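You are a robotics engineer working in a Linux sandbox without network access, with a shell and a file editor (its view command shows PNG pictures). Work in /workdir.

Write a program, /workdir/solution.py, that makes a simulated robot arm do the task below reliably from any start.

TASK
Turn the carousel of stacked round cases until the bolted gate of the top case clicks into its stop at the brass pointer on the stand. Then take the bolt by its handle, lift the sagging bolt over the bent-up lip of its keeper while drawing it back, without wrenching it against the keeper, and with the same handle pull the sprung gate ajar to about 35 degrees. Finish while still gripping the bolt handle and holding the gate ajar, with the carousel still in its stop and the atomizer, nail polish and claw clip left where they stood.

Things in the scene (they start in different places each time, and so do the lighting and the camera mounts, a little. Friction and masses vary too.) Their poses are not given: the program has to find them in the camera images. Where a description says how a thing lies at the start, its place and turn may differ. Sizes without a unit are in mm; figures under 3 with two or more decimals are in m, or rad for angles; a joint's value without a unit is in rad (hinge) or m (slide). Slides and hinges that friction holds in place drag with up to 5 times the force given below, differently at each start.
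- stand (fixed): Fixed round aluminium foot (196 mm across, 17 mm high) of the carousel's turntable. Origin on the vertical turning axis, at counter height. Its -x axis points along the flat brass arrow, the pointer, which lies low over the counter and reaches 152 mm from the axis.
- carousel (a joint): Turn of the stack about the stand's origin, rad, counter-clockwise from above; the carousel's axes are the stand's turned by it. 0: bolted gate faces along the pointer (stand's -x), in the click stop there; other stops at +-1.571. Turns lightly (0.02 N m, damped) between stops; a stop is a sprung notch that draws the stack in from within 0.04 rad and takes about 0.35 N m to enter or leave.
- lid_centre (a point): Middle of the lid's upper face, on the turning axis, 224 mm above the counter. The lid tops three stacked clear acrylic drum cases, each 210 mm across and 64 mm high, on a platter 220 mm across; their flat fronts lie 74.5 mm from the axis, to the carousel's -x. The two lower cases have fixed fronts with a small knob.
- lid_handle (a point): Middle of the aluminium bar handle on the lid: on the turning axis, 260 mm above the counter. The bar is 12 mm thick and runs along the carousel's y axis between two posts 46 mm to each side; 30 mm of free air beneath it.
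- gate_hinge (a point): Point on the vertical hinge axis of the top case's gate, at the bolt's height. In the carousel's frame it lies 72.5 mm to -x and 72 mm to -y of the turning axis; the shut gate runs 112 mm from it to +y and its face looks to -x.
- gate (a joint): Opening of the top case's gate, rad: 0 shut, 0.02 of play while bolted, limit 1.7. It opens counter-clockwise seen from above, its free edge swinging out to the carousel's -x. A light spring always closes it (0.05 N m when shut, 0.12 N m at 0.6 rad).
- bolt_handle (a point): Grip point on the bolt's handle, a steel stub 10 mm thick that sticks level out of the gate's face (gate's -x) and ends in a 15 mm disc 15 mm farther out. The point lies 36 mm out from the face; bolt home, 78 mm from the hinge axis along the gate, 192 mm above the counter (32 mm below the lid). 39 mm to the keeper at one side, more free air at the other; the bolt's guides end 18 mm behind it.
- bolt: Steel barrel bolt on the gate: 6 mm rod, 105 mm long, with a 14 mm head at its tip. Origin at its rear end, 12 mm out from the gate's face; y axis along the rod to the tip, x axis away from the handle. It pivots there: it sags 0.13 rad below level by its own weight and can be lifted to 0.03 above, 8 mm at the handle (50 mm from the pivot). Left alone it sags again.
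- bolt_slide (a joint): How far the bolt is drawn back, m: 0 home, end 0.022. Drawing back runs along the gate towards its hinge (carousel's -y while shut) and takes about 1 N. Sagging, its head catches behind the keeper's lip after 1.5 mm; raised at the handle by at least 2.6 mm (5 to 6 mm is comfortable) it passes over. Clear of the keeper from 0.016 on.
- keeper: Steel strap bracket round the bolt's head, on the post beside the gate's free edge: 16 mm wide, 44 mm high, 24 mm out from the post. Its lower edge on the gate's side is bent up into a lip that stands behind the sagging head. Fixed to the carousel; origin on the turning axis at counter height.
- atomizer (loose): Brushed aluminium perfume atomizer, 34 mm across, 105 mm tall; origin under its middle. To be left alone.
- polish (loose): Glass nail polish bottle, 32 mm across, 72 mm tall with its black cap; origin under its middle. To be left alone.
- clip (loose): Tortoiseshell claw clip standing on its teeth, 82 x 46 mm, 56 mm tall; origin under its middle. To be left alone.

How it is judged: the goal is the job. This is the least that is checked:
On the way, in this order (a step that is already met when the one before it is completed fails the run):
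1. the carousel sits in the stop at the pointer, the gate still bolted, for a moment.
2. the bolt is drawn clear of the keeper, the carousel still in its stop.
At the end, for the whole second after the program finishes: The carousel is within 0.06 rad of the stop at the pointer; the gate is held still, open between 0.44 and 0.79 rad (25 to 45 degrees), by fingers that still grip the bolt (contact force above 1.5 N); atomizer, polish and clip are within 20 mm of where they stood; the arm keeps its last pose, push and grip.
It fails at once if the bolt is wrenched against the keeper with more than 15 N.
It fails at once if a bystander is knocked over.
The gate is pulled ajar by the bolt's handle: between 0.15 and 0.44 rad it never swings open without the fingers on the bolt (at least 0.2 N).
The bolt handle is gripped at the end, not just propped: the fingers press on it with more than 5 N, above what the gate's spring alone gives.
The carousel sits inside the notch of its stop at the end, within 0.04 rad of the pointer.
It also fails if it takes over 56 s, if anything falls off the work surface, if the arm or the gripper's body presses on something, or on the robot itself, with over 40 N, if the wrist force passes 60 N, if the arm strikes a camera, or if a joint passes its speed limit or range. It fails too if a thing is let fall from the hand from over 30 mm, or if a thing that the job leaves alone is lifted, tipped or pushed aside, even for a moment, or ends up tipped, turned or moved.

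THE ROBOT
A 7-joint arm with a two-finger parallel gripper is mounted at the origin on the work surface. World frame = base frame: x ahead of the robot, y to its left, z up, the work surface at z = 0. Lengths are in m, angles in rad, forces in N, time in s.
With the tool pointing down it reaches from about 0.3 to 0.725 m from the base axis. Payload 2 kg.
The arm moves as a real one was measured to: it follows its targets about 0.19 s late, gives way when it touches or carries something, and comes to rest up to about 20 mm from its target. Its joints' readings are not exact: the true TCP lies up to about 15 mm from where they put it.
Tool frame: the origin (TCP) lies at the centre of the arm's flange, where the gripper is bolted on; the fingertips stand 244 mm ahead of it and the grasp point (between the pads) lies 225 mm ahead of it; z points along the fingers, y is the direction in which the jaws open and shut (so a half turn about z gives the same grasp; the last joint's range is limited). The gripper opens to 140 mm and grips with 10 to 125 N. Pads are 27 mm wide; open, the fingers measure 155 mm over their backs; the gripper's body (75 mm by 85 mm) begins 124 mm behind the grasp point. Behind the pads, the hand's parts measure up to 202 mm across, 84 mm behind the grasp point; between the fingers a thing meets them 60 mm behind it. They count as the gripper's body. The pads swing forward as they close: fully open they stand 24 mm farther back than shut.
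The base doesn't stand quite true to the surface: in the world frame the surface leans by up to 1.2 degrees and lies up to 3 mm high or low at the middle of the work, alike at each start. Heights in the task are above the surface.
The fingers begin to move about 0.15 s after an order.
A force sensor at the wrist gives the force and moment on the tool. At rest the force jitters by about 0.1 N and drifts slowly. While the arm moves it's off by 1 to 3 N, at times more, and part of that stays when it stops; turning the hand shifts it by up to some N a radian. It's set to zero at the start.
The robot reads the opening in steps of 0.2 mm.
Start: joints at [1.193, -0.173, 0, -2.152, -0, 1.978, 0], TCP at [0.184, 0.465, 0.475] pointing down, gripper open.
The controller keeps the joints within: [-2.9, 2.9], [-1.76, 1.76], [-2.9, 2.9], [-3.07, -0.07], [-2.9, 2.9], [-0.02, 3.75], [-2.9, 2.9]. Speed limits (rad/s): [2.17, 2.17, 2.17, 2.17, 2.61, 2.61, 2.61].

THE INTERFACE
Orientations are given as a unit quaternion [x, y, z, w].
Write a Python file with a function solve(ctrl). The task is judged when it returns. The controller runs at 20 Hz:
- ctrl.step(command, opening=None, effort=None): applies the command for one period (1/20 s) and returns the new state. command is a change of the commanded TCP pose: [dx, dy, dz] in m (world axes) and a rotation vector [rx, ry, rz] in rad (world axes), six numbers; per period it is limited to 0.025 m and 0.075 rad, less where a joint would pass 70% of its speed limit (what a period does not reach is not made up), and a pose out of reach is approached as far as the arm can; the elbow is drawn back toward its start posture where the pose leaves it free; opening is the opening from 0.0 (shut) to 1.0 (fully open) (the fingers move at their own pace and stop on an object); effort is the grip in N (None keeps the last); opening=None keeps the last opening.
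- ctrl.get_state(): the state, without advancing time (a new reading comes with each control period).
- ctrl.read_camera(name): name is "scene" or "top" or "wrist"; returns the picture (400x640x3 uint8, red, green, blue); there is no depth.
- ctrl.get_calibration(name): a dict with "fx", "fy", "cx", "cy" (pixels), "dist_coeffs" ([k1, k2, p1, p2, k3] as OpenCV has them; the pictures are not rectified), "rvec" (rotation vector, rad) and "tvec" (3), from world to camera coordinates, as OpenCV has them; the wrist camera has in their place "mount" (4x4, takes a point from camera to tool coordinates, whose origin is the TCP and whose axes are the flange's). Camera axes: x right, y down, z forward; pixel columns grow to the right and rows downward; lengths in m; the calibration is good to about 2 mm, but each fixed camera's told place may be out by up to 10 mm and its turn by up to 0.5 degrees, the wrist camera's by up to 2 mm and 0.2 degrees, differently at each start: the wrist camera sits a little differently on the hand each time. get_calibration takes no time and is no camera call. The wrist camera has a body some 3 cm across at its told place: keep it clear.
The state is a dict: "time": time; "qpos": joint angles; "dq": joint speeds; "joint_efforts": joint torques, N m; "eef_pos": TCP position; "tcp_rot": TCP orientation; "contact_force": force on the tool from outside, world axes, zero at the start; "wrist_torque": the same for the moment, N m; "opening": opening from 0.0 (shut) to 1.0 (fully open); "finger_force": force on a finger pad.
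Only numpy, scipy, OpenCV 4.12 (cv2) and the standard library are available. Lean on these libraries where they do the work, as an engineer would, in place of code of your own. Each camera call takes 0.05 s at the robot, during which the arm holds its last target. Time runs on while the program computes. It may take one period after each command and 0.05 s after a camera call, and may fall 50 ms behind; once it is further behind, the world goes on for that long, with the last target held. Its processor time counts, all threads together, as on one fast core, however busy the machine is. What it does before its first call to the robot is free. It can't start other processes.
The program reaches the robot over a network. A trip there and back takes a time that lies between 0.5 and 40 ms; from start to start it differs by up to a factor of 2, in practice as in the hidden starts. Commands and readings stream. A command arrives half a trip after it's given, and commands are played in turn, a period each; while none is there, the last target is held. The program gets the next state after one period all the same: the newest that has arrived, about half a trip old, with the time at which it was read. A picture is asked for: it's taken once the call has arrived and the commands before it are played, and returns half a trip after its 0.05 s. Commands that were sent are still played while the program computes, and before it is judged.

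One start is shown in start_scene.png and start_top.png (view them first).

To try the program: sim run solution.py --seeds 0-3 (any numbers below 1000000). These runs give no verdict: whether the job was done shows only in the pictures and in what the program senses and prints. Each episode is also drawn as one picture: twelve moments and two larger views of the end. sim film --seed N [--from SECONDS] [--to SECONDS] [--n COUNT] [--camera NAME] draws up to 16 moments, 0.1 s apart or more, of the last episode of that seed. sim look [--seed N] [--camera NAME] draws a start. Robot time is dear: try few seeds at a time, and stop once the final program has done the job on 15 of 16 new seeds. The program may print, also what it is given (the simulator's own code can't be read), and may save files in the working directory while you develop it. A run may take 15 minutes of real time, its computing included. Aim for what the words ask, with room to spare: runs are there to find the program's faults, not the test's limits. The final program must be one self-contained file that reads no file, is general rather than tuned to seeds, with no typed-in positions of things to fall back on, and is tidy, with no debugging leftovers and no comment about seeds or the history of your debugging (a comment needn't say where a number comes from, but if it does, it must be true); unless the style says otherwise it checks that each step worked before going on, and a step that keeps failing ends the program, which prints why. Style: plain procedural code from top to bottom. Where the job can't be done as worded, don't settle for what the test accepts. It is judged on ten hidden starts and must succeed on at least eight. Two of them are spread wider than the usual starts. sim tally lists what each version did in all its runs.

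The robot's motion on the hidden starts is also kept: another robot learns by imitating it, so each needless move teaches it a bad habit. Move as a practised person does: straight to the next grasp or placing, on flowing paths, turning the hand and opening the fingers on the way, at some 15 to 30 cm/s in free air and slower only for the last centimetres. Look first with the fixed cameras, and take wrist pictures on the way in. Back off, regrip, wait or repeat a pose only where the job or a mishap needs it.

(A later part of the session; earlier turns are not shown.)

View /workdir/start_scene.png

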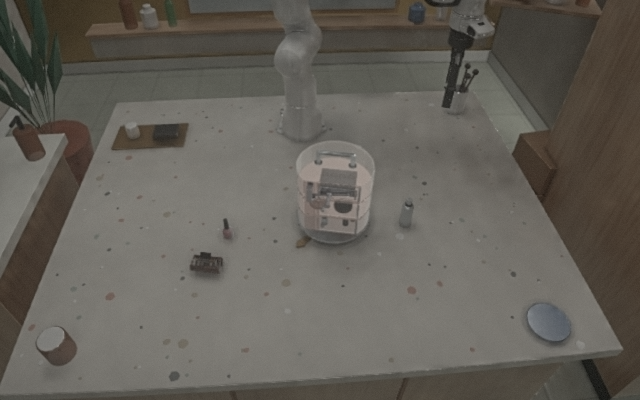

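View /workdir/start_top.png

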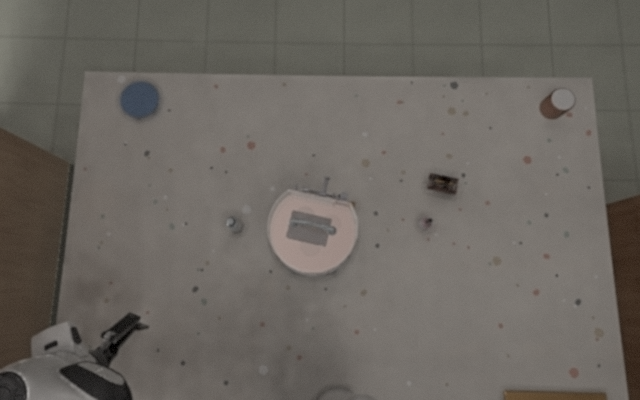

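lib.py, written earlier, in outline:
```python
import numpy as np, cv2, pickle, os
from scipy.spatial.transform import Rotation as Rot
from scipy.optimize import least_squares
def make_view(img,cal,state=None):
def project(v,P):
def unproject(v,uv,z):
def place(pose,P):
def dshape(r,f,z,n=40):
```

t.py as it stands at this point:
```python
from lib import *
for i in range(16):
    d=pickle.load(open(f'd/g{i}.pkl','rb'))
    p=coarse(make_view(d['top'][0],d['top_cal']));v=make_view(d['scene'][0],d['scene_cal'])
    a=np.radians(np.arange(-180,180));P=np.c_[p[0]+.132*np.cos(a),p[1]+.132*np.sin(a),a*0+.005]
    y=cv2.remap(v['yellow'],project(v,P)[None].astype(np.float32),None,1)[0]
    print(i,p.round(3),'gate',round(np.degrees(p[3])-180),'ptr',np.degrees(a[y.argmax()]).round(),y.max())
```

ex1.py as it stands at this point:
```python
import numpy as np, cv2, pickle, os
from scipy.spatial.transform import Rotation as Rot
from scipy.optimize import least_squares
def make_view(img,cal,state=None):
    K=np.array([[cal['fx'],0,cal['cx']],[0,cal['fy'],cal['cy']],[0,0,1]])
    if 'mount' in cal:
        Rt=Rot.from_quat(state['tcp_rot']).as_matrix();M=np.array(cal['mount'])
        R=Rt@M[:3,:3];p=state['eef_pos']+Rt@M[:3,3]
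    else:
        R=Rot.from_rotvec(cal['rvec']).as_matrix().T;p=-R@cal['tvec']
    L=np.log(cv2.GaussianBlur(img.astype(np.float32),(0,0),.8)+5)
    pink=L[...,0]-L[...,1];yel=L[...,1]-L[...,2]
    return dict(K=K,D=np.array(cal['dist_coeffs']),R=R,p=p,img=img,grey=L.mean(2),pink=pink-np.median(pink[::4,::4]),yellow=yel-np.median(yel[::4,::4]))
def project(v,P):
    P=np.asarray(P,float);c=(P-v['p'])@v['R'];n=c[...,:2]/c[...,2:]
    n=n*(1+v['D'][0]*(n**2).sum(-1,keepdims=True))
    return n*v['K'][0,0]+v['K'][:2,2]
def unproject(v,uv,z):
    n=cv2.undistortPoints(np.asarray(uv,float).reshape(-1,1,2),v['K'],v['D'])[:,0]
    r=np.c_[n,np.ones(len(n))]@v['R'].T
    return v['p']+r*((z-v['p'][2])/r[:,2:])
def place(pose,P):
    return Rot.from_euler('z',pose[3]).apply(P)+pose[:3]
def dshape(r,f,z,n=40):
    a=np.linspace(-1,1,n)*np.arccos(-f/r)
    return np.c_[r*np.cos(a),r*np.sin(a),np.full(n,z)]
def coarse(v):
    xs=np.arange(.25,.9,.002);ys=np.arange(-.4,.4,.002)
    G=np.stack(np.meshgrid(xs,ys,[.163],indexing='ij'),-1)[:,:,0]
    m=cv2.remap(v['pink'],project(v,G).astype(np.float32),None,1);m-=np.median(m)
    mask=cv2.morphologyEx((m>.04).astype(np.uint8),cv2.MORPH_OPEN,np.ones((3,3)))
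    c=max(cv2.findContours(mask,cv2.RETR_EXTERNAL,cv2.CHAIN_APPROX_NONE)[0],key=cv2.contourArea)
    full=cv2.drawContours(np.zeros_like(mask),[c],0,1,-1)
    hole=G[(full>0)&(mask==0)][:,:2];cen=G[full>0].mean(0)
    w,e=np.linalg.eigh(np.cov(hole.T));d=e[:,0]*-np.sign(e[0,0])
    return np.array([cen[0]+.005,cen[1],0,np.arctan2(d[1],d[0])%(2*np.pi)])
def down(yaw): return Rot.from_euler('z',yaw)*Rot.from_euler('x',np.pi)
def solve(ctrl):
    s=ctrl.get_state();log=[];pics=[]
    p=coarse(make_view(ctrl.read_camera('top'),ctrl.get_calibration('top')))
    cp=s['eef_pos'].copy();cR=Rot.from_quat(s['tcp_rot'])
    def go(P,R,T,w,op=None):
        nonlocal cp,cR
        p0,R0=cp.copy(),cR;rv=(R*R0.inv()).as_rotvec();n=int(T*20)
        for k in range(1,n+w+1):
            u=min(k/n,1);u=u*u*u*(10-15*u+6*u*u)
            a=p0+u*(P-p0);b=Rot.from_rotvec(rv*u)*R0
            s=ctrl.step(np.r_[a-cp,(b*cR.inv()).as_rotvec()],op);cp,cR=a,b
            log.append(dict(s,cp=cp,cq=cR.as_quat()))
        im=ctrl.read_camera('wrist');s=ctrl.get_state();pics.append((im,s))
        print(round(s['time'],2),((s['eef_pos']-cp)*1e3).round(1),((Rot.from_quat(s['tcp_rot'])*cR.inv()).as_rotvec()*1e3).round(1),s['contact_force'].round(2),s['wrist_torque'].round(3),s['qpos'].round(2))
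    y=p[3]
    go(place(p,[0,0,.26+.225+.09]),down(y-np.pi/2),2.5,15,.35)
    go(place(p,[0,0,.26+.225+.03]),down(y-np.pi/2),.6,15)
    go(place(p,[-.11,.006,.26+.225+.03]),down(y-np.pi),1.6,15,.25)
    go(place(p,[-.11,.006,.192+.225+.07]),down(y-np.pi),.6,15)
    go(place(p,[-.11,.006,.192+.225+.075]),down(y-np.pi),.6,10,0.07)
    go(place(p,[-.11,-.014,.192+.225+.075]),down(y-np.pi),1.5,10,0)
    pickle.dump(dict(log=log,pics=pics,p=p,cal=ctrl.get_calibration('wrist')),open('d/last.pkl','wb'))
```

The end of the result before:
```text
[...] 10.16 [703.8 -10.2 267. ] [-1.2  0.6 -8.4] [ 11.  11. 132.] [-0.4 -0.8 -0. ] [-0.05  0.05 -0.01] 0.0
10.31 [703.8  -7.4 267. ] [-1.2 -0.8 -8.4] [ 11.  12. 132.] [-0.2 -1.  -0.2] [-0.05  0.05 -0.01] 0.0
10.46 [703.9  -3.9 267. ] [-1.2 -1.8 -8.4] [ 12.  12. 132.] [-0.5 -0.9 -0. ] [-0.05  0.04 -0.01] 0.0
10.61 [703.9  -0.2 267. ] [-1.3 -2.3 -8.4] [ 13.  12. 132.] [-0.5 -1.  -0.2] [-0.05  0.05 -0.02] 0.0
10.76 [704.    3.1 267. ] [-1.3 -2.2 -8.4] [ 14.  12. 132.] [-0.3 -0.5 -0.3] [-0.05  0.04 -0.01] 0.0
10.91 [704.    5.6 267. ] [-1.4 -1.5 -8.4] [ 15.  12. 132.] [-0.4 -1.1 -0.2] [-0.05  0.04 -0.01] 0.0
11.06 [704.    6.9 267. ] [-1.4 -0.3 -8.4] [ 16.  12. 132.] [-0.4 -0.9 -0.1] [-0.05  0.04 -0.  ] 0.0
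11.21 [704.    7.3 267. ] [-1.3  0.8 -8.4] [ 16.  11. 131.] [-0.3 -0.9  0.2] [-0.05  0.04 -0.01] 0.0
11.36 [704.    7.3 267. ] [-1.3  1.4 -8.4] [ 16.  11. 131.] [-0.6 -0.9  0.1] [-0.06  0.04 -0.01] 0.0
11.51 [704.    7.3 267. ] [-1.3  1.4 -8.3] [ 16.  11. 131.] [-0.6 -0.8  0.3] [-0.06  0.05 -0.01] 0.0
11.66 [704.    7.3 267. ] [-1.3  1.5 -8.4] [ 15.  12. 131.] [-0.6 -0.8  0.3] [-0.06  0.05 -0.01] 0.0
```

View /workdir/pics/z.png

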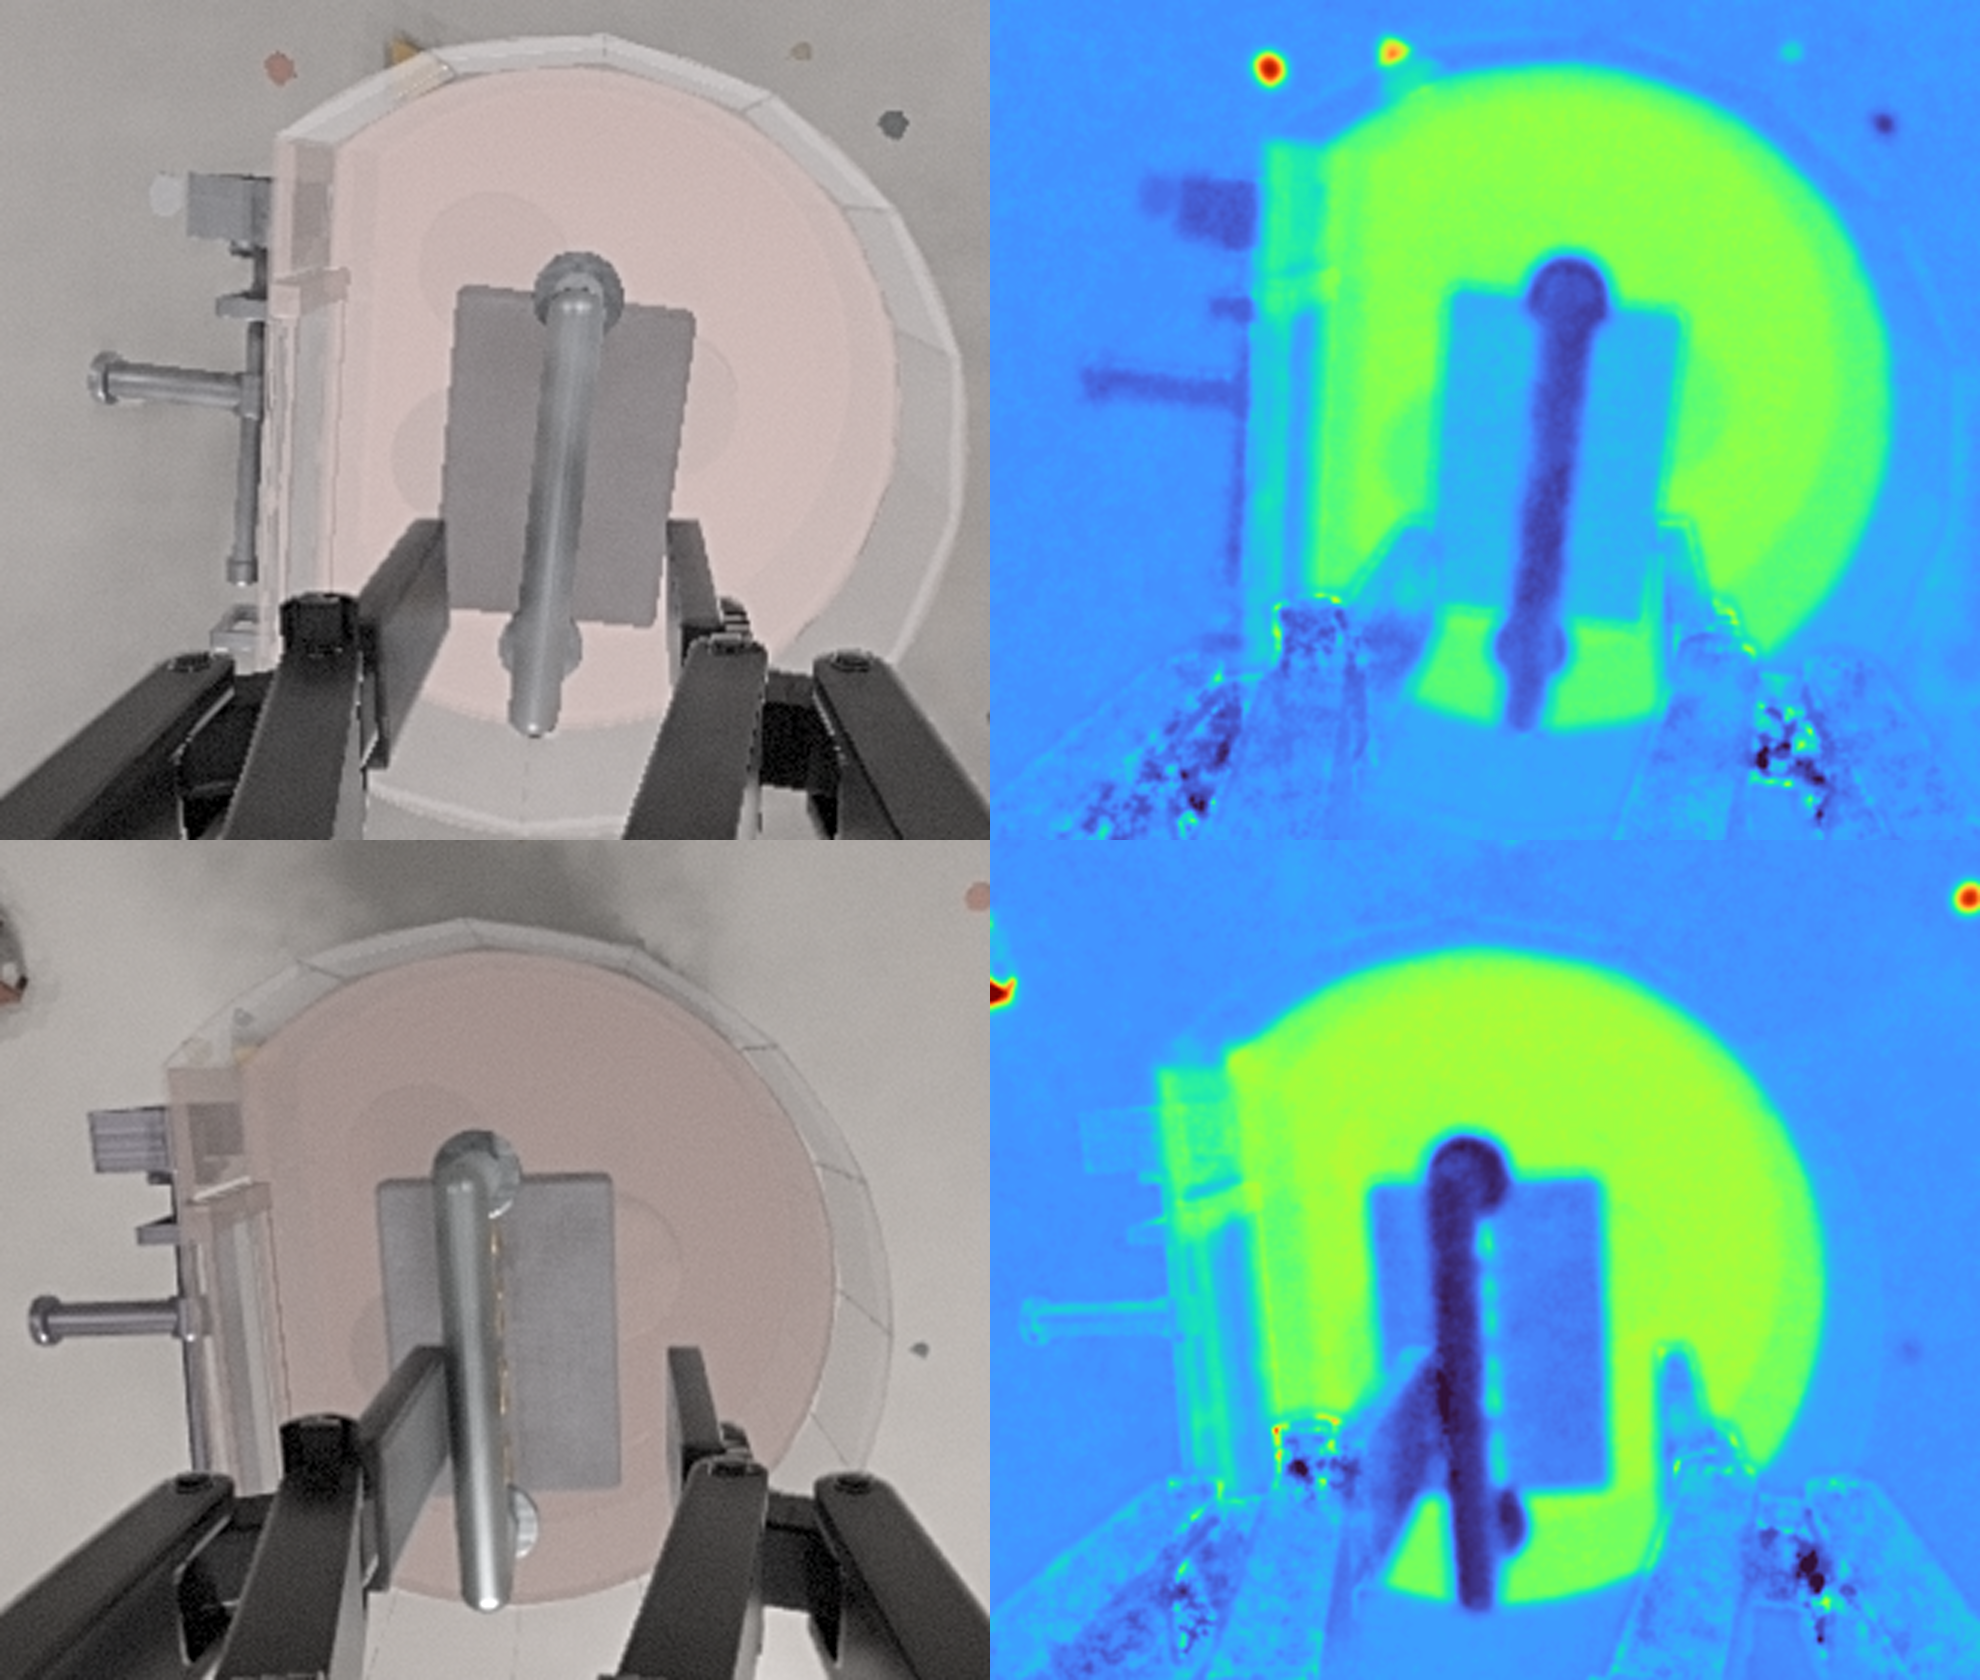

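```bash
cd /workdir; cat > fit.py <<'E'
from lib import *
from scipy.ndimage import map_coordinates, gaussian_filter1d
def seg(a,b,n): return np.linspace(a,b,n)
def model(g,eye):
    Rf,zf,x0,x1,y0,y1,zt,xe,ys=g
    P=[];N=[];K=[]
    def add(p,n,k): P.append(p);N.append(np.broadcast_to(n,p.shape));K.extend([k]*len(p))
    a=np.linspace(-2.1,2.1,40);n=np.c_[np.cos(a),np.sin(a),0*a];add(n*Rf+[0,0,zf],np.cross([0,0,1],n),0)
    add(seg([x0,-.04,zt],[x0,.025,zt],10),[0,1,0],1);add(seg([x1,-.04,zt],[x1,.025,zt],10),[0,-1,0],1)
    add(seg([-.024,y0,zt],[.024,y0,zt],10),[-1,0,0],1);add(seg([-.024,y1,zt],[.024,y1,zt],10),[1,0,0],1)
    for a,b,r,k,m in [([0,-.035,.26],[0,.035,.26],.006,2,10),([-.095,ys,.192],[-.118,ys,.192],.005,3,10)]:
        c=seg(a,b,m);t=c[-1]-c[0];t/=np.linalg.norm(t);n=np.cross(t,eye-c[0]);n/=np.linalg.norm(n)
        add(c+r*n,-t,k);add(c-r*n,t,k)
    add(seg([xe,ys-.003,.192],[xe,ys+.003,.192],4)+[0,0,.007],[0,1,0],4)
    return np.vstack(P),np.vstack(N).astype(float),np.array(K)
def rot(p): return Rot.from_rotvec([p[4],p[5],0])*Rot.from_euler('z',p[3])
C=np.array([0,0,.192])
def pl(p,P): return rot(p).apply(P-C)+p[:3]+C
def eye(v,p): return rot(p).inv().apply(v['p']-p[:3]-C)+C
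def measure(v,p,g,reach):
    P,T,K=model(g,eye(v,p));W=pl(p,P);uv=project(v,W);t=project(v,pl(p,P+T*.001))-uv;t/=np.linalg.norm(t,axis=1)[:,None]
    n=np.c_[-t[:,1],t[:,0]];s=np.arange(-reach,reach+.01,.25);S=(uv[:,None]+n[:,None]*s[:,None]).astype(np.float32);n32=n[:,None].astype(np.float32)
    d=lambda im: cv2.remap(im,S-n32,None,2)-cv2.remap(im,S+n32,None,2)
    G=np.where((K<3)[:,None],d(v['pink'])/.008,abs(d(v['grey']))/.05)
    i=G.argmax(1);ok=(G.max(1)>1)&(i>0)&(i<len(s)-1)&(uv>reach+2).all(1)&(uv<np.array([638,398])-reach).all(1)
    if 'st' in v:
        st=v['st'];Ri=Rot.from_quat(st['tcp_rot']).inv();e=Ri.apply(v['p']-st['eef_pos']);r=Ri.apply(W-v['p'])
        for x in(-.0135,.0135):
            k=(x-e[0])/r[:,0];h=e+r*k[:,None];o=abs(h[:,1])-st['opening']*.07;b=.26-h[:,2]
            ok&=~((k>0)&(k<1.1)&(b>0)&(o>-.003)&(o<.012+.5*b))
    return uv+n*s[i,None],n,ok,K
def res(v,p,g,m):
    return ((project(v,pl(p,model(g,eye(v,p))[0]))-m[0])*m[1]).sum(1)*m[2]
def fit(v,p,g,reaches,sz):
    p0=p.copy()
    for r in reaches:
        m=measure(v,p,g,r)
        if r>6 or 'st' not in v:m[2][m[3]>2]=False
        p=least_squares(lambda p:np.r_[res(v,p,g,m),(p[2]-p0[2])/sz,p[4:]/.01],p,loss='soft_l1' if r>6 else 'cauchy',f_scale=max(r/6,.5),x_scale=[1,1,1,10,10,10]).x
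    return p,m
def draw(v,p,g,m,k=2):
    im=cv2.resize(v['img'],None,fx=k,fy=k,interpolation=2)
    for a,o in zip(project(v,pl(p,model(g,eye(v,p))[0])),m[2]): cv2.circle(im,tuple(np.round((a+.5)*k-.5).astype(int)),1,(0,255,0) if o else (255,0,0),-1)
    return im
if __name__=='__main__':
    np.set_printoptions(suppress=True,linewidth=200,precision=4)
    g=np.array([.103,.163,-.03,.03,-.052,.035,.175,-.127,.006])
    V=[];Ps=[]
    for s in(2,5):
        d=pickle.load(open(f'd/e{s}.pkl','rb'));p=np.r_[d['p'],0,0]
        for j,(im,st) in enumerate(d['pics']):
            v=make_view(im,d['cal'],st);v['st']=st
            if j==2:p=p+[0,0,0,-1.35,0,0]
            p,m=fit(v,p,g,[24,12,6,3],.03);V.append(v);Ps.append(p);print(s,j,p,m[2].sum(),np.abs(res(v,p,g,m))[m[2]].mean())
    for it in range(3):
        M=[measure(v,p,g,4) for v,p in zip(V,Ps)]
        def f(x):
            G=x[:9];Q=x[9:].reshape(-1,6)
            return np.concatenate([res(v,p,G,m) for v,p,m in zip(V,Q,M)]+[((Q[a]-Q[b])/[.001,.001,.0005,1,.002,.002]) for a,b in[(0,1),(2,3),(3,4),(4,5),(6,7),(8,9),(9,10),(10,11)]]+[((Q[a]-Q[b])/[.005,.005,.003,10,.007,.007]) for a,b in[(1,2),(7,8)]])
        x=least_squares(f,np.r_[g,np.ravel(Ps)],loss='soft_l1',f_scale=.5,x_scale='jac',max_nfev=15).x;g=x[:9];Ps=list(x[9:].reshape(-1,6));print(g)
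    for v,p,m in zip(V,Ps,M):
        r=res(v,p,g,m);print(p,[np.median(abs(r[m[2]&(m[3]==k)])).round(2).item() for k in range(5)])
    cv2.imwrite('pics/z.png',np.vstack([np.hstack([draw(V[i],Ps[i],g,M[i])[:640,200:1000] for i in r]) for r in[(1,3),(7,9)]])[...,::-1])
E
time python3 fit.py
```

View /workdir/pics/z.png

```text
2 0 [ 0.5914 -0.0187  0.0184  3.0229  0.0099 -0.0127] 89 1.0128106213522323
2 1 [ 0.5907 -0.0186  0.0152  3.0361  0.0247 -0.0196] 70 0.7205581734457643
2 2 [ 0.5932 -0.0137  0.0255  1.8079 -0.0471 -0.0011] 75 0.8571232256540261
2 3 [ 0.5931 -0.0148  0.0228  1.8095 -0.0254 -0.0014] 69 0.6643627475253944
2 4 [ 0.5931 -0.0149  0.0223  1.8089 -0.0283 -0.0006] 69 0.69464671405357
2 5 [ 0.5928 -0.0141  0.0225  1.81   -0.0261 -0.0011] 68 0.6749725416011559
5 0 [ 0.6146 -0.0348  0.0167  2.342  -0.0008 -0.0463] 82 0.6935524298494518
5 1 [ 0.6146 -0.0344  0.0153  2.3461  0.0002 -0.0468] 75 0.7528147320762192
5 2 [ 0.6224 -0.0335  0.0225  0.8723  0.001   0.0694] 66 0.8381950132942289
5 3 [ 0.6168 -0.0288  0.0223  0.9183 -0.051  -0.0018] 73 0.8392164562855933
5 4 [ 0.6227 -0.0334  0.0223  0.8738  0.      0.071 ] 63 0.808040974502675
5 5 [ 0.6163 -0.027   0.0222  0.9035 -0.0678 -0.0186] 64 0.5574602612268421
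[ 0.103   0.1609 -0.0316  0.0322 -0.0551  0.0368  0.1778 -0.1227  0.0058]
[ 0.1034  0.1601 -0.032   0.0328 -0.0561  0.0375  0.1791 -0.1227  0.006 ]
[ 0.1123  0.1608 -0.0353  0.0362 -0.062   0.0414  0.1763 -0.1343  0.0063]
[ 0.5931 -0.0117 -0.0111  2.996  -0.0161 -0.0164] [0.29, 0.83, 0.59, 0.77, 0.49]
[ 0.5929 -0.0111 -0.0095  3.0059 -0.0159 -0.0163] [0.45, 0.32, 0.96, 0.65, 0.77]
[ 0.5902 -0.0134 -0.0096  1.7919 -0.0193 -0.022 ] [0.37, 0.49, 0.85, 0.35, 0.29]
[ 0.5899 -0.0139 -0.0087  1.7938 -0.0198 -0.0223] [0.41, 0.33, 0.76, 0.51, 0.51]
[ 0.59   -0.0139 -0.0086  1.7954 -0.0194 -0.0226] [0.23, 0.4, 0.9, 0.71, 0.5]
[ 0.5898 -0.0152 -0.0083  1.7913 -0.0154 -0.0226] [0.26, 0.33, 0.58, 0.39, 0.54]
[ 0.6237 -0.0315 -0.0113  2.3107 -0.0287 -0.0059] [0.34, 0.15, 0.56, 0.1, 0.67]
[ 0.6234 -0.0308 -0.0088  2.3143 -0.0285 -0.0059] [0.37, 0.42, 0.51, 0.08, 0.61]
[ 0.6186 -0.0276 -0.0094  0.9045 -0.0322  0.0039] [0.44, 0.36, 0.4, 1.23, 1.25]
[ 0.6184 -0.0271 -0.009   0.9012 -0.031   0.0034] [0.26, 0.68, 0.26, 1.32, 0.7]
[ 0.6183 -0.0272 -0.0087  0.9    -0.0304  0.0029] [0.16, 0.51, 0.57, 1.36, 1.11]
[ 0.6174 -0.028  -0.0085  0.8917 -0.0276  0.0015] [0.24, 0.41, 0.68, 0.29, 1.07]

real	0m11.138s
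user	0m20.897s
sys	0m0.150s
```

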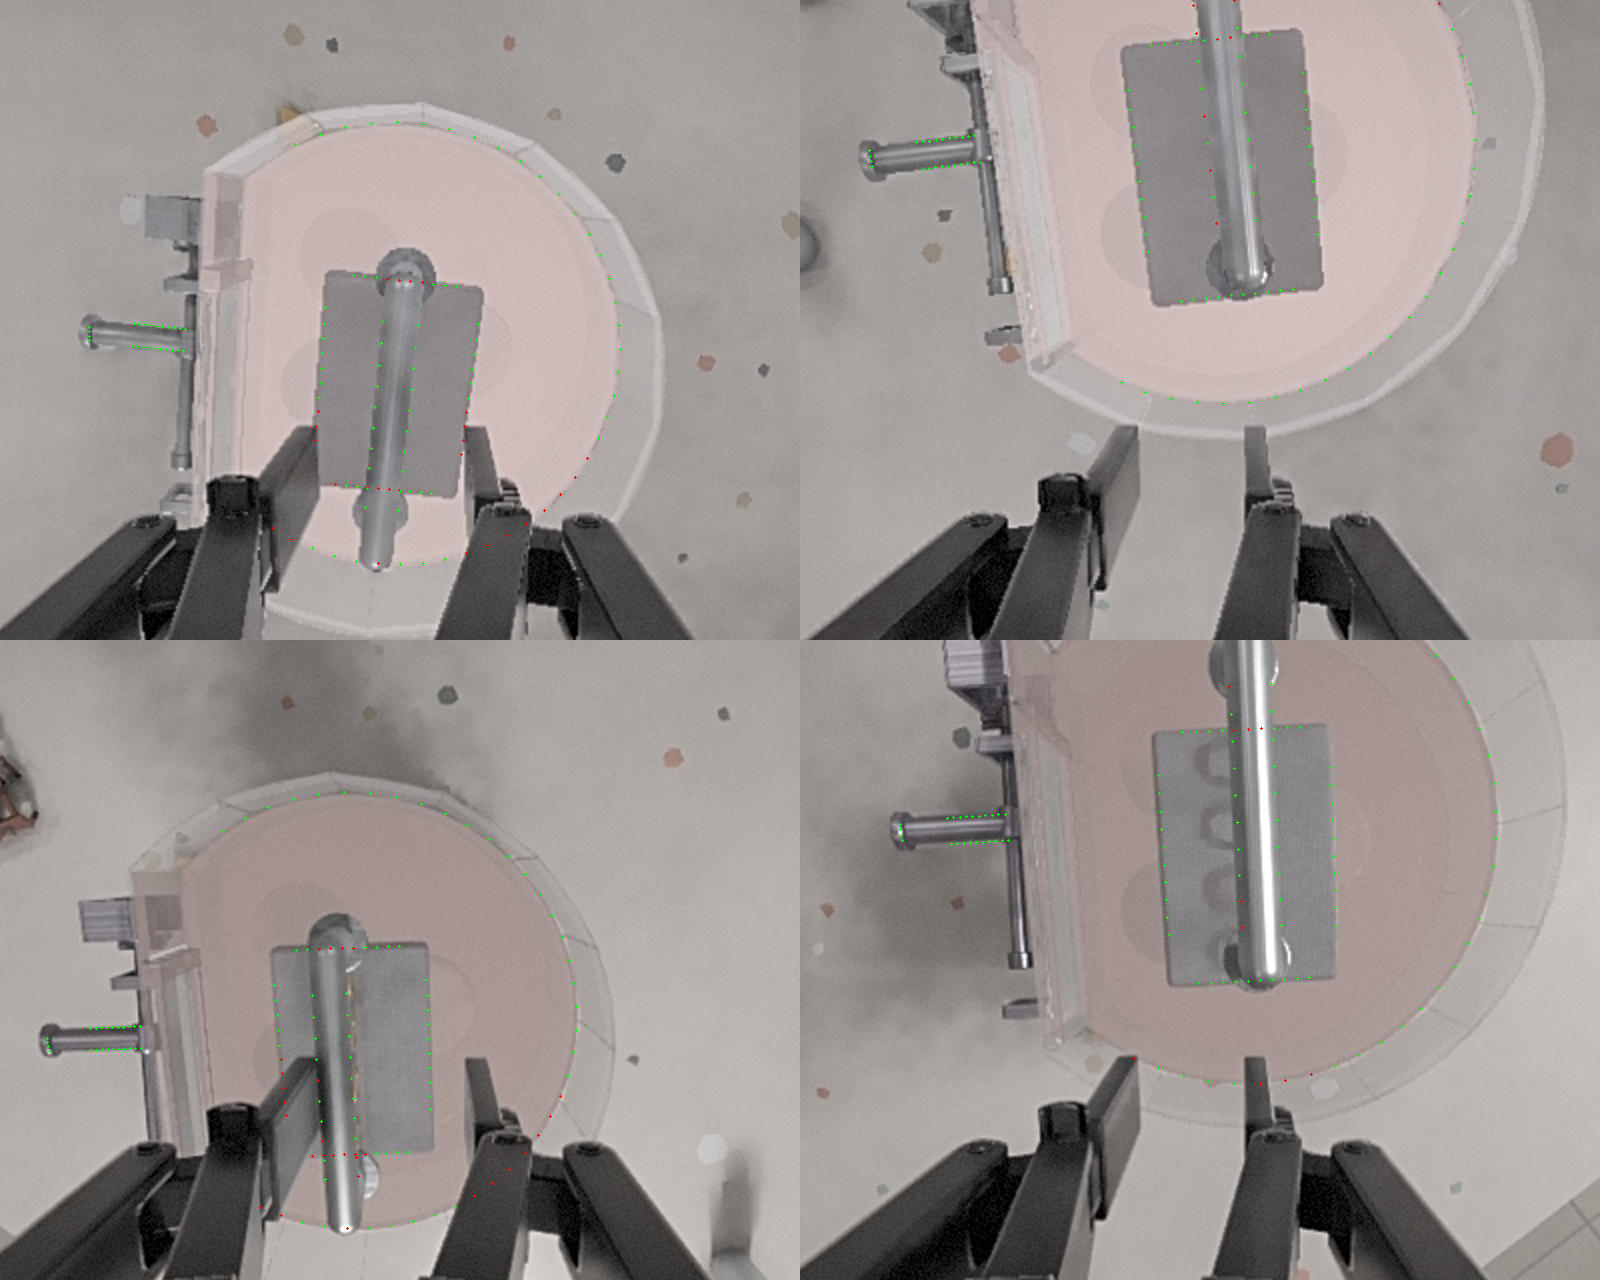

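```bash
cd /workdir; cat > core.py <<'E'
"""Turn the carousel into its stop, unbolt the top gate and hold it ajar."""
import cv2
import numpy as np
from scipy.interpolate import BPoly
from scipy.optimize import least_squares
from scipy.spatial.transform import Rotation

cv2.setNumThreads(1)

# Robot
DT = 0.05
LAG = 0.19
GRASP_POINT = np.array([0.0, 0.0, 0.225])
MAX_GAP = 0.140
PAD_HALF_WIDTH = 0.0135

# Carousel, in its own frame
BAR = np.array([0.0, 0.0, 0.260])
HANDLE = np.array([-0.1105, 0.006, 0.192])
HINGE = np.array([-0.0725, -0.072, 0.192])
FRONT_X = -0.0745
# The top case's pink floor and the grey tray on it, as measured in pictures
FLOOR_RADIUS, FLOOR_Z = 0.104, 0.161
TRAY_X, TRAY_Y, TRAY_Z = (-0.0325, 0.0325), (-0.0565, 0.0377), 0.177
FLOOR, TRAY, LID_BAR, STUB = range(4)


# ---------------------------------------------------------------- geometry

def rotation(rotvec):
    return cv2.Rodrigues(np.array(rotvec, float))[0]


def frame(position, matrix):
    pose = np.eye(4)
    pose[:3, :3], pose[:3, 3] = matrix, position
    return pose


def transform(pose, points):
    return np.asarray(points) @ pose[:3, :3].T + pose[:3, 3]


def wrap(angle):
    return (angle + np.pi) % (2 * np.pi) - np.pi


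def yaw_of(pose):
    return np.arctan2(pose[1, 0], pose[0, 0])


def hand_pose(state):
    """Pose of the grasp point, with the tool's axes."""
    matrix = Rotation.from_quat(state["tcp_rot"]).as_matrix()
    return frame(state["eef_pos"] + matrix @ GRASP_POINT, matrix)


# ---------------------------------------------------------------- vision

def make_view(picture, calibration, hand=None, opening=None):
    """A picture as log colour ratios, which lighting hardly changes, with its camera."""
    if hand is None:
        camera = np.linalg.inv(frame(calibration["tvec"], rotation(calibration["rvec"])))
    else:
        camera = hand @ frame(-GRASP_POINT, np.eye(3)) @ calibration["mount"]
    red, green, blue = cv2.split(cv2.log(cv2.GaussianBlur(picture.astype(np.float32), (0, 0), 0.8) + 5))
    pink, yellow = red - green, green - blue
    return {"camera": camera, "calibration": calibration, "hand": hand, "opening": opening, "grey": green,
            "pink": pink - np.median(pink[::8, ::8]), "yellow": yellow - np.median(yellow[::8, ::8])}


def project(view, points):
    cal = view["calibration"]
    local = (points - view["camera"][:3, 3]) @ view["camera"][:3, :3]
    ray = local[..., :2] / local[..., 2:]
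    r2 = np.sum(ray ** 2, axis=-1, keepdims=True)
    k1, k2 = cal["dist_coeffs"][:2]
    return ray * (1 + r2 * (k1 + r2 * k2)) * [cal["fx"], cal["fy"]] + [cal["cx"], cal["cy"]]


def sample(image, pixels):
    return cv2.remap(image, pixels.astype(np.float32), None, cv2.INTER_CUBIC)


def match_carousel(view):
    """Rough pose and match score, from the D-shaped pink floor seen from above."""
    cell, half = 0.004, 32
    xs, ys = np.arange(0.15, 0.95, cell), np.arange(-0.5, 0.5, cell)
    plan = sample(view["pink"], project(view, np.stack(np.meshgrid(xs, ys, FLOOR_Z), -1)[:, :, 0]))
    x, y = np.meshgrid(*[np.arange(-half, half + 1) * cell] * 2)
    tray = (TRAY_X[0] < x) & (x < TRAY_X[1]) & (TRAY_Y[0] < y) & (y < TRAY_Y[1])
    floor = ((np.hypot(x, y) < FLOOR_RADIUS) & (x > FRONT_X) & ~tray).astype(np.float32)
    matches = []
    for degrees in range(0, 360, 8):
        template = cv2.warpAffine(floor, cv2.getRotationMatrix2D((half, half), -degrees, 1), floor.shape)
        _, score, _, (col, row) = cv2.minMaxLoc(cv2.matchTemplate(plan, template, cv2.TM_CCOEFF_NORMED))
        matches.append((score, xs[col + half], ys[row + half], np.radians(degrees)))
    score, x, y, yaw = max(matches)
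    return frame([x, y, 0], rotation([0, 0, yaw])), score


def model_edges(eye):
    """Points, tangents and kinds of the carousel's outlines as seen from `eye`."""
    angle = np.linspace(-2.1, 2.1, 40)
    radial = np.c_[np.cos(angle), np.sin(angle), np.zeros_like(angle)]
    edges = [(radial * FLOOR_RADIUS + [0, 0, FLOOR_Z], np.cross([0, 0, 1], radial), FLOOR)]
    corners = np.array([[TRAY_X[i], TRAY_Y[j], TRAY_Z] for i, j in [(0, 0), (0, 1), (1, 1), (1, 0), (0, 0)]])
    lines = [(a, b, TRAY) for a, b in zip(corners, corners[1:])]
    for middle, half, radius, kind in [(BAR, [0, 0.045, 0], 0.006, LID_BAR), (HANDLE, [0.016, 0, 0], 0.005, STUB)]:
        side = np.cross(half, eye - middle)
        side *= radius / np.linalg.norm(side)
        lines += [(middle + side + half, middle + side - half, kind), (middle - side - half, middle - side + half, kind)]
    along = np.linspace(0.12, 0.88, 10)[:, None]
    edges += [(a + along * (b - a), np.tile((b - a) / np.linalg.norm(b - a), (10, 1)), kind) for a, b, kind in lines]
    points, tangents, kinds = zip(*edges)
    return np.vstack(points), np.vstack(tangents), np.repeat(kinds, [len(p) for p in points])


def behind_fingers(view, points):
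    """Which points the fingers hide from the wrist camera."""
    to_hand = np.linalg.inv(view["hand"])
    eye = transform(to_hand, view["camera"][:3, 3])
    rays = transform(to_hand, points) - eye
    hidden = np.zeros(len(points), bool)
    for side in (-PAD_HALF_WIDTH, PAD_HALF_WIDTH):
        share = (side - eye[0]) / rays[:, 0]
        crossing = eye + rays * share[:, None]
        outward = np.abs(crossing[:, 1]) - view["opening"] * MAX_GAP / 2
        back = 0.035 - crossing[:, 2]
        hidden |= (share > 0) & (share < 1.1) & (back > 0) & (outward > -0.003) & (outward < 0.012 + 0.5 * back)
    return hidden


def find_edges(view, pose, reach):
    """Search `reach` pixels across each model edge; returns what was found where."""
    points, tangents, kinds = model_edges(transform(np.linalg.inv(pose), view["camera"][:3, 3]))
    pixels = project(view, transform(pose, points))
    normals = (project(view, transform(pose, points + 0.001 * tangents)) - pixels) @ [[0, 1], [-1, 0]]
    normals /= np.linalg.norm(normals, axis=1, keepdims=True)
    offsets = np.linspace(-reach, reach, 33)
    across = normals[:, None]
    probes = pixels[:, None] + across * offsets[:, None]
    pink, grey = [sample(view[key], probes - across) - sample(view[key], probes + across) for key in ("pink", "grey")]
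    contrast = np.where((kinds == STUB)[:, None], np.abs(grey) / 0.05, pink / 0.008)
    best = offsets[contrast.argmax(axis=1)]
    size = np.array(view["grey"].shape[::-1])
    found = (contrast.max(axis=1) > 1) & (np.abs(best) < reach)
    found &= np.all((pixels > reach + 3) & (pixels < size - reach - 3), axis=1)
    if view["hand"] is None or reach > 4:
        found &= kinds != STUB
    if view["hand"] is not None:
        found &= ~behind_fingers(view, transform(pose, points))
    return points[found], (pixels + normals * best[:, None])[found], normals[found]


def fit_carousel(view, pose, reaches):
    """Refine the pose on ever nearer edges; returns it and the number of edges that agree."""
    pivot = np.array([0, 0, HANDLE[2]])
    start = np.r_[transform(pose, pivot), 0, 0, yaw_of(pose)]
    freedom = [1, 1, 0.001, 0.002, 0.002, 10] if view["hand"] is None else [1, 1, 0.02, 0.01, 0.01, 10]

    def pose_of(values):
        matrix = rotation([values[3], values[4], 0]) @ rotation([0, 0, values[5]])
        return frame(values[:3] - matrix @ pivot, matrix)

    def misfit(values):
        gaps = np.sum((project(view, transform(pose_of(values), points)) - pixels) * normals, axis=1)
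        return np.r_[gaps, (values - start) / freedom]

    values = start
    for reach in reaches:
        points, pixels, normals = find_edges(view, pose_of(values), reach)
        values = least_squares(misfit, values, loss="soft_l1", f_scale=reach / 8, x_scale="jac", max_nfev=8).x
    return pose_of(values), np.sum(np.abs(misfit(values)[:-6]) < 1.2)


def find_pointer(view, pose):
    """Heading of the brass pointer about the carousel's axis, and how yellow it is."""
    headings = np.radians(np.arange(-180, 180, 0.5))
    radius, heading = np.meshgrid(np.linspace(0.125, 0.148, 8), headings)
    ring = np.stack([radius * np.cos(heading), radius * np.sin(heading), np.full_like(radius, 0.004)], -1)
    yellow = sample(view["yellow"], project(view, ring + pose[:3, 3])).mean(axis=1)
    yellow -= np.median(yellow)
    offsets = wrap(headings - headings[yellow.argmax()])
    weights = np.maximum(yellow - yellow.max() / 2, 0) * (np.abs(offsets) < 0.2)
    return headings[yellow.argmax()] + np.average(offsets, weights=weights), yellow.max()


# ---------------------------------------------------------------- motion
# A waypoint is [x, y, z, yaw] of the grasp point, with the fingers pointing down.

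def waypoint_pose(waypoint):
    return frame(waypoint[:3], rotation([0, 0, waypoint[3]]) @ np.diag([1.0, -1.0, -1.0]))


def difference(pose, other):
    """Shift and rotation vector that take `other` to `pose`."""
    return np.r_[pose[:3, 3] - other[:3, 3], Rotation.from_matrix(pose[:3, :3] @ other[:3, :3].T).as_rotvec()]


def start_arm(ctrl):
    state = ctrl.get_state()
    hand = hand_pose(state)
    here = np.r_[hand[:3, 3], yaw_of(hand)]
    return {"ctrl": ctrl, "state": state, "goal": here, "recent": [here] * 8, "trim": np.zeros(6), "error": np.zeros(6),
            "flange": frame(state["eef_pos"], hand[:3, :3])}


def step(arm, waypoint, gain=0.0, gap=None, grip=None):
    """Command one period. `gain` (1/s, per axis) integrates away the arm's sag and friction."""
    arm["goal"] = np.array(waypoint)
    arm["recent"] = [arm["goal"]] + arm["recent"][:-1]
    arm["trim"] = np.clip(arm["trim"] + DT * np.multiply(gain, np.clip(arm["error"], -ERROR_LIMIT, ERROR_LIMIT)), -TRIM_LIMIT, TRIM_LIMIT)
    matrix = rotation(arm["trim"][3:]) @ waypoint_pose(waypoint)[:3, :3]
    flange = frame(waypoint[:3] + arm["trim"][:3] - matrix @ GRASP_POINT, matrix)
    arm["state"] = arm["ctrl"].step(difference(flange, arm["flange"]), None if gap is None else gap / MAX_GAP, grip)
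    arm["flange"] = flange
    expected = np.average(arm["recent"], axis=0, weights=LAG_WEIGHTS)
    arm["error"] = difference(waypoint_pose(expected), hand_pose(arm["state"]))

ERROR_LIMIT = np.array([0.005] * 3 + [0.02] * 3)
TRIM_LIMIT = np.array([0.025] * 3 + [0.08] * 3)
LAG_WEIGHTS = [0, 1, 2, 3, 3, 3, 2, 1]


def plan_path(arm, controls, speed=0.25, turn_rate=1.2):
    """Waypoints, one a period, along a Bezier curve from the present goal, easing in and out."""
    curve = BPoly(np.array([arm["goal"], *controls])[:, None], [0, 1])
    share = np.linspace(0, 1, 100)
    pieces = np.diff(curve(share), axis=0)
    cost = np.r_[0, np.cumsum(np.maximum(np.linalg.norm(pieces[:, :3], axis=1) / speed, np.abs(pieces[:, 3]) / turn_rate))]
    pace = np.convolve(np.ones(int(cost[-1] / DT) + 1), np.hanning(10)[1:-1])
    return curve(np.interp(np.cumsum(pace) / pace.sum() * cost[-1], cost, share))


def wrist_view(arm):
    ctrl = arm["ctrl"]
    picture = ctrl.read_camera("wrist")
    arm["state"] = ctrl.get_state()
    arm["recent"] = [arm["goal"]] + arm["recent"][:-1]
    return make_view(picture, ctrl.get_calibration("wrist"), hand_pose(arm["state"]), arm["state"]["opening"])

E
cat > t.py <<'E'
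from core import *
import pickle,time
np.set_printoptions(suppress=True,linewidth=200,precision=3)
for i in range(16):
    d=pickle.load(open(f'd/g{i}.pkl','rb'));t=time.process_time()
    v=make_view(d['top'][0],d['top_cal']);p0,sc=match_carousel(v);t1=time.process_time();p,n=fit_carousel(v,p0,[6,3,2]);t2=time.process_time()
    v=make_view(d['scene'][0],d['scene_cal']);q,m=fit_carousel(v,p,[10,6,3,2]);a,y=find_pointer(v,q)
    print(i,round(sc,2),p0[:2,3],p[:3,3],n,q[:3,3],m,np.degrees(wrap(np.array([yaw_of(p0),yaw_of(p),yaw_of(q),a+np.pi])+np.pi)).round(1),round(y,2),round(t1-t,3),round(t2-t1,3))
E
OPENBLAS_NUM_THREADS=1 python3 t.py
```

```text
0 0.88 [0.594 0.06 ] [0.596 0.064 0.   ] 55 [0.572 0.066 0.   ] 45 [-20.  -18.8 -18.9 -82.8] 0.16 0.03 0.016
1 0.9 [0.546 0.076] [0.542 0.076 0.   ] 61 [0.558 0.063 0.   ] 71 [-20.  -23.5 -18.  -65.5] 0.18 0.027 0.016
2 0.89 [ 0.602 -0.008] [ 0.597 -0.006  0.   ] 69 [0.586 0.001 0.   ] 52 [ -4.   -6.9  -6.3 -60.8] 0.17 0.026 0.013
3 0.92 [0.466 0.12 ] [0.465 0.119 0.   ] 68 [0.469 0.122 0.   ] 49 [ -4.   -5.  -12.9 -42.3] 0.16 0.027 0.016
4 0.91 [0.482 0.064] [0.482 0.065 0.   ] 53 [0.464 0.067 0.   ] 56 [-20.  -23.3 -19.9 -73.1] 0.16 0.028 0.014
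5 0.88 [ 0.614 -0.024] [ 0.611 -0.021  0.   ] 57 [ 0.614 -0.022  0.   ] 56 [-44.  -46.6 -46.9 -82.1] 0.2 0.027 0.014
6 0.89 [0.606 0.048] [0.605 0.052 0.   ] 62 [0.606 0.054 0.   ] 62 [-12.  -12.8 -13.3 -81.4] 0.16 0.026 0.014
7 0.74 [0.538 0.196] [0.538 0.206 0.   ] 43 [ 0.527  0.218 -0.   ] 52 [-12.  -11.1 -10.8 -53.5] 0.18 0.025 0.015
8 0.89 [0.506 0.144] [0.502 0.144 0.   ] 58 [0.517 0.142 0.   ] 64 [ 20.   17.4  13.5 -48.1] 0.14 0.026 0.015
9 0.93 [0.482 0.008] [0.483 0.011 0.   ] 65 [0.462 0.01  0.   ] 63 [ 12.    9.4   8.3 -47. ] 0.19 0.025 0.016
10 0.9 [0.526 0.052] [0.526 0.054 0.   ] 46 [0.526 0.065 0.   ] 57 [-28.  -26.3 -26.3 -78.4] 0.15 0.027 0.013
11 0.92 [0.498 0.024] [0.497 0.027 0.   ] 54 [0.501 0.023 0.   ] 50 [-36.  -40.4 -42.4 -80.3] 0.2 0.026 0.014
12 0.9 [0.614 0.016] [0.612 0.017 0.   ] 61 [0.623 0.012 0.   ] 64 [-20.  -20.  -21.3 -66.5] 0.18 0.026 0.014
13 0.87 [0.59  0.168] [0.587 0.168 0.   ] 61 [0.577 0.163 0.   ] 70 [ -4.   -7.3  -7.5 -42.1] 0.2 0.025 0.015
14 0.89 [0.546 0.092] [0.545 0.096 0.   ] 65 [0.541 0.093 0.   ] 66 [ -4.   -8.6 -10.1 -63.1] 0.15 0.026 0.015
15 0.86 [0.522 0.124] [0.524 0.126 0.   ] 58 [0.525 0.126 0.001] 51 [-36.  -32.4 -28.  -86.9] 0.18 0.026 0.016
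```

```bash
cd /workdir; python3 - <<'E'
s=open('core.py').read()
s=s.replace('"grey": green','"red": red').replace('view["grey"]','view["red"]')
s=s.replace('pink, grey = [','pink, red = [').replace('("pink", "grey")','("pink", "red")')
s=s.replace('np.where((kinds == STUB)[:, None], np.abs(grey) / 0.05, pink / 0.008)','np.choose(kinds[:, None], [pink / 0.008, red / 0.03, pink / 0.008, np.abs(red) / 0.05])')
open('core.py','w').write(s)
E
cat > rec.py <<'E'

_solve=solve
def solve(ctrl):
    import pickle
    log=[];pics=[]
    class P:
        def step(s,c,o=None,e=None):
            st=ctrl.step(c,o,e);log.append(dict(st,cmd=np.array(c)));return st
        def get_state(s):return ctrl.get_state()
        def get_calibration(s,n):return ctrl.get_calibration(n)
        def read_camera(s,n):
            b=ctrl.get_state();im=ctrl.read_camera(n);pics.append((n,im,b,ctrl.get_state()));return im
    g=globals();_step=g['step']
    def st2(arm,*a,**k):
        r=_step(arm,*a,**k);log[-1].update(goal=arm['goal'].copy(),trim=arm['trim'].copy(),err=arm['error'].copy());return r
    g['step']=st2
    try:_solve(P())
    finally:
        g['step']=_step
        if 'AFTER' in g:g['AFTER'](P())
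        pickle.dump(dict(log=log,pics=pics,cal={n:ctrl.get_calibration(n) for n in('top','scene','wrist')}),open('d/last.pkl','wb'))
E
cat > ex2b.py <<'E'
def solve(ctrl):
    v=make_view(ctrl.read_camera('top'),ctrl.get_calibration('top'));p,_=match_carousel(v);p,_=fit_carousel(v,p,[6,3,2])
    v=make_view(ctrl.read_camera('scene'),ctrl.get_calibration('scene'));q,_=fit_carousel(v,p,[10,6,3,2]);a,_=find_pointer(v,q)
    arm=start_arm(ctrl)
    def go(c,w=8,gap=None,grip=None,g=0,**k):
        for x in plan_path(arm,c,**k):step(arm,x,g,gap,grip)
        for _ in range(w):step(arm,x,2)
    def look(r):
        nonlocal p
        p,n=fit_carousel(wrist_view(arm),p,r);print(round(arm['state']['time'],1),transform(p,BAR).round(4),round(yaw_of(p),3),n,(arm['error']*1e3).round(1))
    def at(P,dy):return np.r_[transform(p,P),wrap(yaw_of(p)-np.pi)+dy]
    H=np.pi/2
    go([at(BAR+[0,-.1,.15],H)],gap=.05);look([24,12,6,3])
    go([at(BAR+[0,0,.15],H)]);look([12,6,3])
    go([at(BAR+[0.1,0,.08],H)]);look([12,6,3])
    go([at(BAR+[0,0,.06],H)]);look([12,6,3])
    go([at(BAR+[0,0,.003],H)],g=1);look([6,3])
    for _ in range(16):step(arm,arm['goal'],0,0,50)
    look([6,3]);y=arm['goal'][3];d=wrap(a+np.pi-yaw_of(p));print('target',y+d)
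    go([np.r_[arm['goal'][:3],y+d+.2]],w=0)
    go([np.r_[arm['goal'][:3],y+d-.2]],w=0,turn_rate=.2)
    go([np.r_[arm['goal'][:3],y+d+.02]],w=0,turn_rate=.2)
    for _ in range(12):step(arm,arm['goal'],0,.05)
    p=frame(transform(p,BAR),rotation([0,0,d]))@frame(-transform(p,BAR),np.eye(3))@p;look([12,6,3])
    go([at(BAR+[0,0,.05],H)],w=0)
    go([at(HANDLE+[0,0,.11],0)],gap=.035);look([12,6,3])
    go([at(HANDLE+[-.003,0,.055],0)]);look([6,3])
    go([at(HANDLE+[-.003,0,.0],0)],g=1);look([6,3])
    go([at(HANDLE+[-.003,0,.075],0)],w=0)
    go([at([-.05,0,.224+.019+.016],0)],gap=0,grip=10);look([6,3])
    f=arm['state']['contact_force'][2]
    for _ in range(70):
        step(arm,arm['goal']-[0,0,.0007,0])
        if arm['state']['contact_force'][2]-f>3:break
    look([6,3]);print('lid by touch',hand_pose(arm['state'])[2,3]-.019,'by eye',transform(p,[-.05,0,.224]))
E
cat core.py ex2b.py rec.py > ex2.py; for s in 3 6; do sim run ex2.py --seeds $s; mv d/last.pkl d/c$s.pkl; done
```

```text
seed 3: ran (23.55 s, 0.06 s of it while the program computed)
  peaks (forces smoothed over 0.04 s; joint_speed as a share of its limit): {'wrist_N': 9.2, 'joint_speed': 0.4}
  printed:
    2.7 [0.4477 0.1203 0.2999] 2.964 39 [ 0.3 -1.1  3.9  0.5  7.   8.7]
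    4.0 [0.4673 0.1109 0.2802] 3.006 79 [  0.2  -8.2  -2.6  -9.4 -18.9  -0.1]
    5.2 [0.4636 0.1029 0.2862] 3.009 33 [  3.8  -0.6   0.7   9.1 -22.6  -1.3]
    6.5 [0.4704 0.1148 0.2779] 3.014 66 [ 2.6  3.9  4.4 11.7  7.6 -1.4]
    7.6 [0.47  0.115 0.277] 3.016 66 [ -2.8   1.    1.2   7.4 -11.4  -5.2]
    8.4 [0.4701 0.1122 0.2756] 2.982 33 [  0.9   0.   -0.3   2.9 -14.3  -0.6]
    target 0.8785184846938612
    13.6 [0.467  0.1151 0.2764] 2.45 52 [-0.7 -1.9 -0.6 -9.4 -3.5 12.4]
    16.4 [0.469  0.1168 0.2778] 2.448 67 [ -2.4  -1.8   1.2 -10.   23.1 -24.2]
    17.4 [0.4696 0.1181 0.2754] 2.453 59 [ -1.3  -2.5  -0.9  -7.1 -12.3  -7.6]
    18.5 [0.4727 0.1169 0.2735] 2.449 53 [ 1.8  0.2  1.5 -2.4 -2.4  1.5]
    20.2 [0.468  0.12   0.2771] 2.45 63 [-5.   0.3 -0.5  2.   6.4 -1.8]
    22.2 [0.4673 0.1203 0.2764] 2.454 62 [ 2.4  3.5 -4.8  3.4 -6.7  2.5]
    lid by touch 0.23339426040439423 by eye [0.50693673 0.08775079 0.24218287]
seed 3 drawn, picture: /workdir/pics/film_19_3.png
1 run
seed 6: ran (24.37 s, 0.06 s of it while the program computed)
  peaks (forces smoothed over 0.04 s; joint_speed as a share of its limit): {'wrist_N': 9.17, 'joint_speed': 0.57}
  printed:
    3.3 [0.6113 0.0453 0.285 ] 2.887 77 [ 0.1 -3.7  4.6  1.4 -0.   8.2]
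    4.6 [0.6112 0.0394 0.2794] 2.883 78 [-8.8 -7.3 -0.2 -5.9 -3.6 -3.8]
    5.9 [0.6146 0.0373 0.2661] 2.872 50 [  2.5  -3.    1.4  -8.  -28.8 -31.6]
    7.1 [0.6147 0.0428 0.281 ] 2.867 57 [ 5.1  2.3  5.4 20.3  6.8  7.5]
    8.2 [0.614  0.0404 0.2786] 2.889 73 [ -0.8   1.    0.8   5.3 -10.8  -5.9]
    9.0 [0.6121 0.0377 0.2779] 2.843 42 [  1.4  -0.2   0.   -3.1 -13.6  -4. ]
    target 0.1741749996308477
    14.7 [0.6129 0.0442 0.2783] 1.74 68 [ -1.8  -4.1  -0.2 -14.9  -0.6  10.3]
    17.4 [0.6152 0.0431 0.2766] 1.74 62 [ -0.1   2.3   1.2   5.7  14.6 -27.6]
    18.5 [0.616  0.0444 0.2756] 1.742 61 [ -2.1   1.1   0.9   0.6 -15.  -11.2]
    19.5 [0.6138 0.0404 0.2744] 1.752 56 [ 1.9 -1.1  0.8 -3.6 -1.9 -2. ]
    21.3 [0.6147 0.045  0.2767] 1.742 62 [ -7.1  -6.3   1.3 -19.5  13.1   0.9]
    23.1 [0.6122 0.045  0.2764] 1.739 66 [  1.9  -4.4  -2.5 -13.3 -10.    1.6]
    lid by touch 0.23529474481490245 by eye [ 0.62140161 -0.00501214  0.24161207]
seed 6 drawn, picture: /workdir/pics/film_20_6.png
1 run
```

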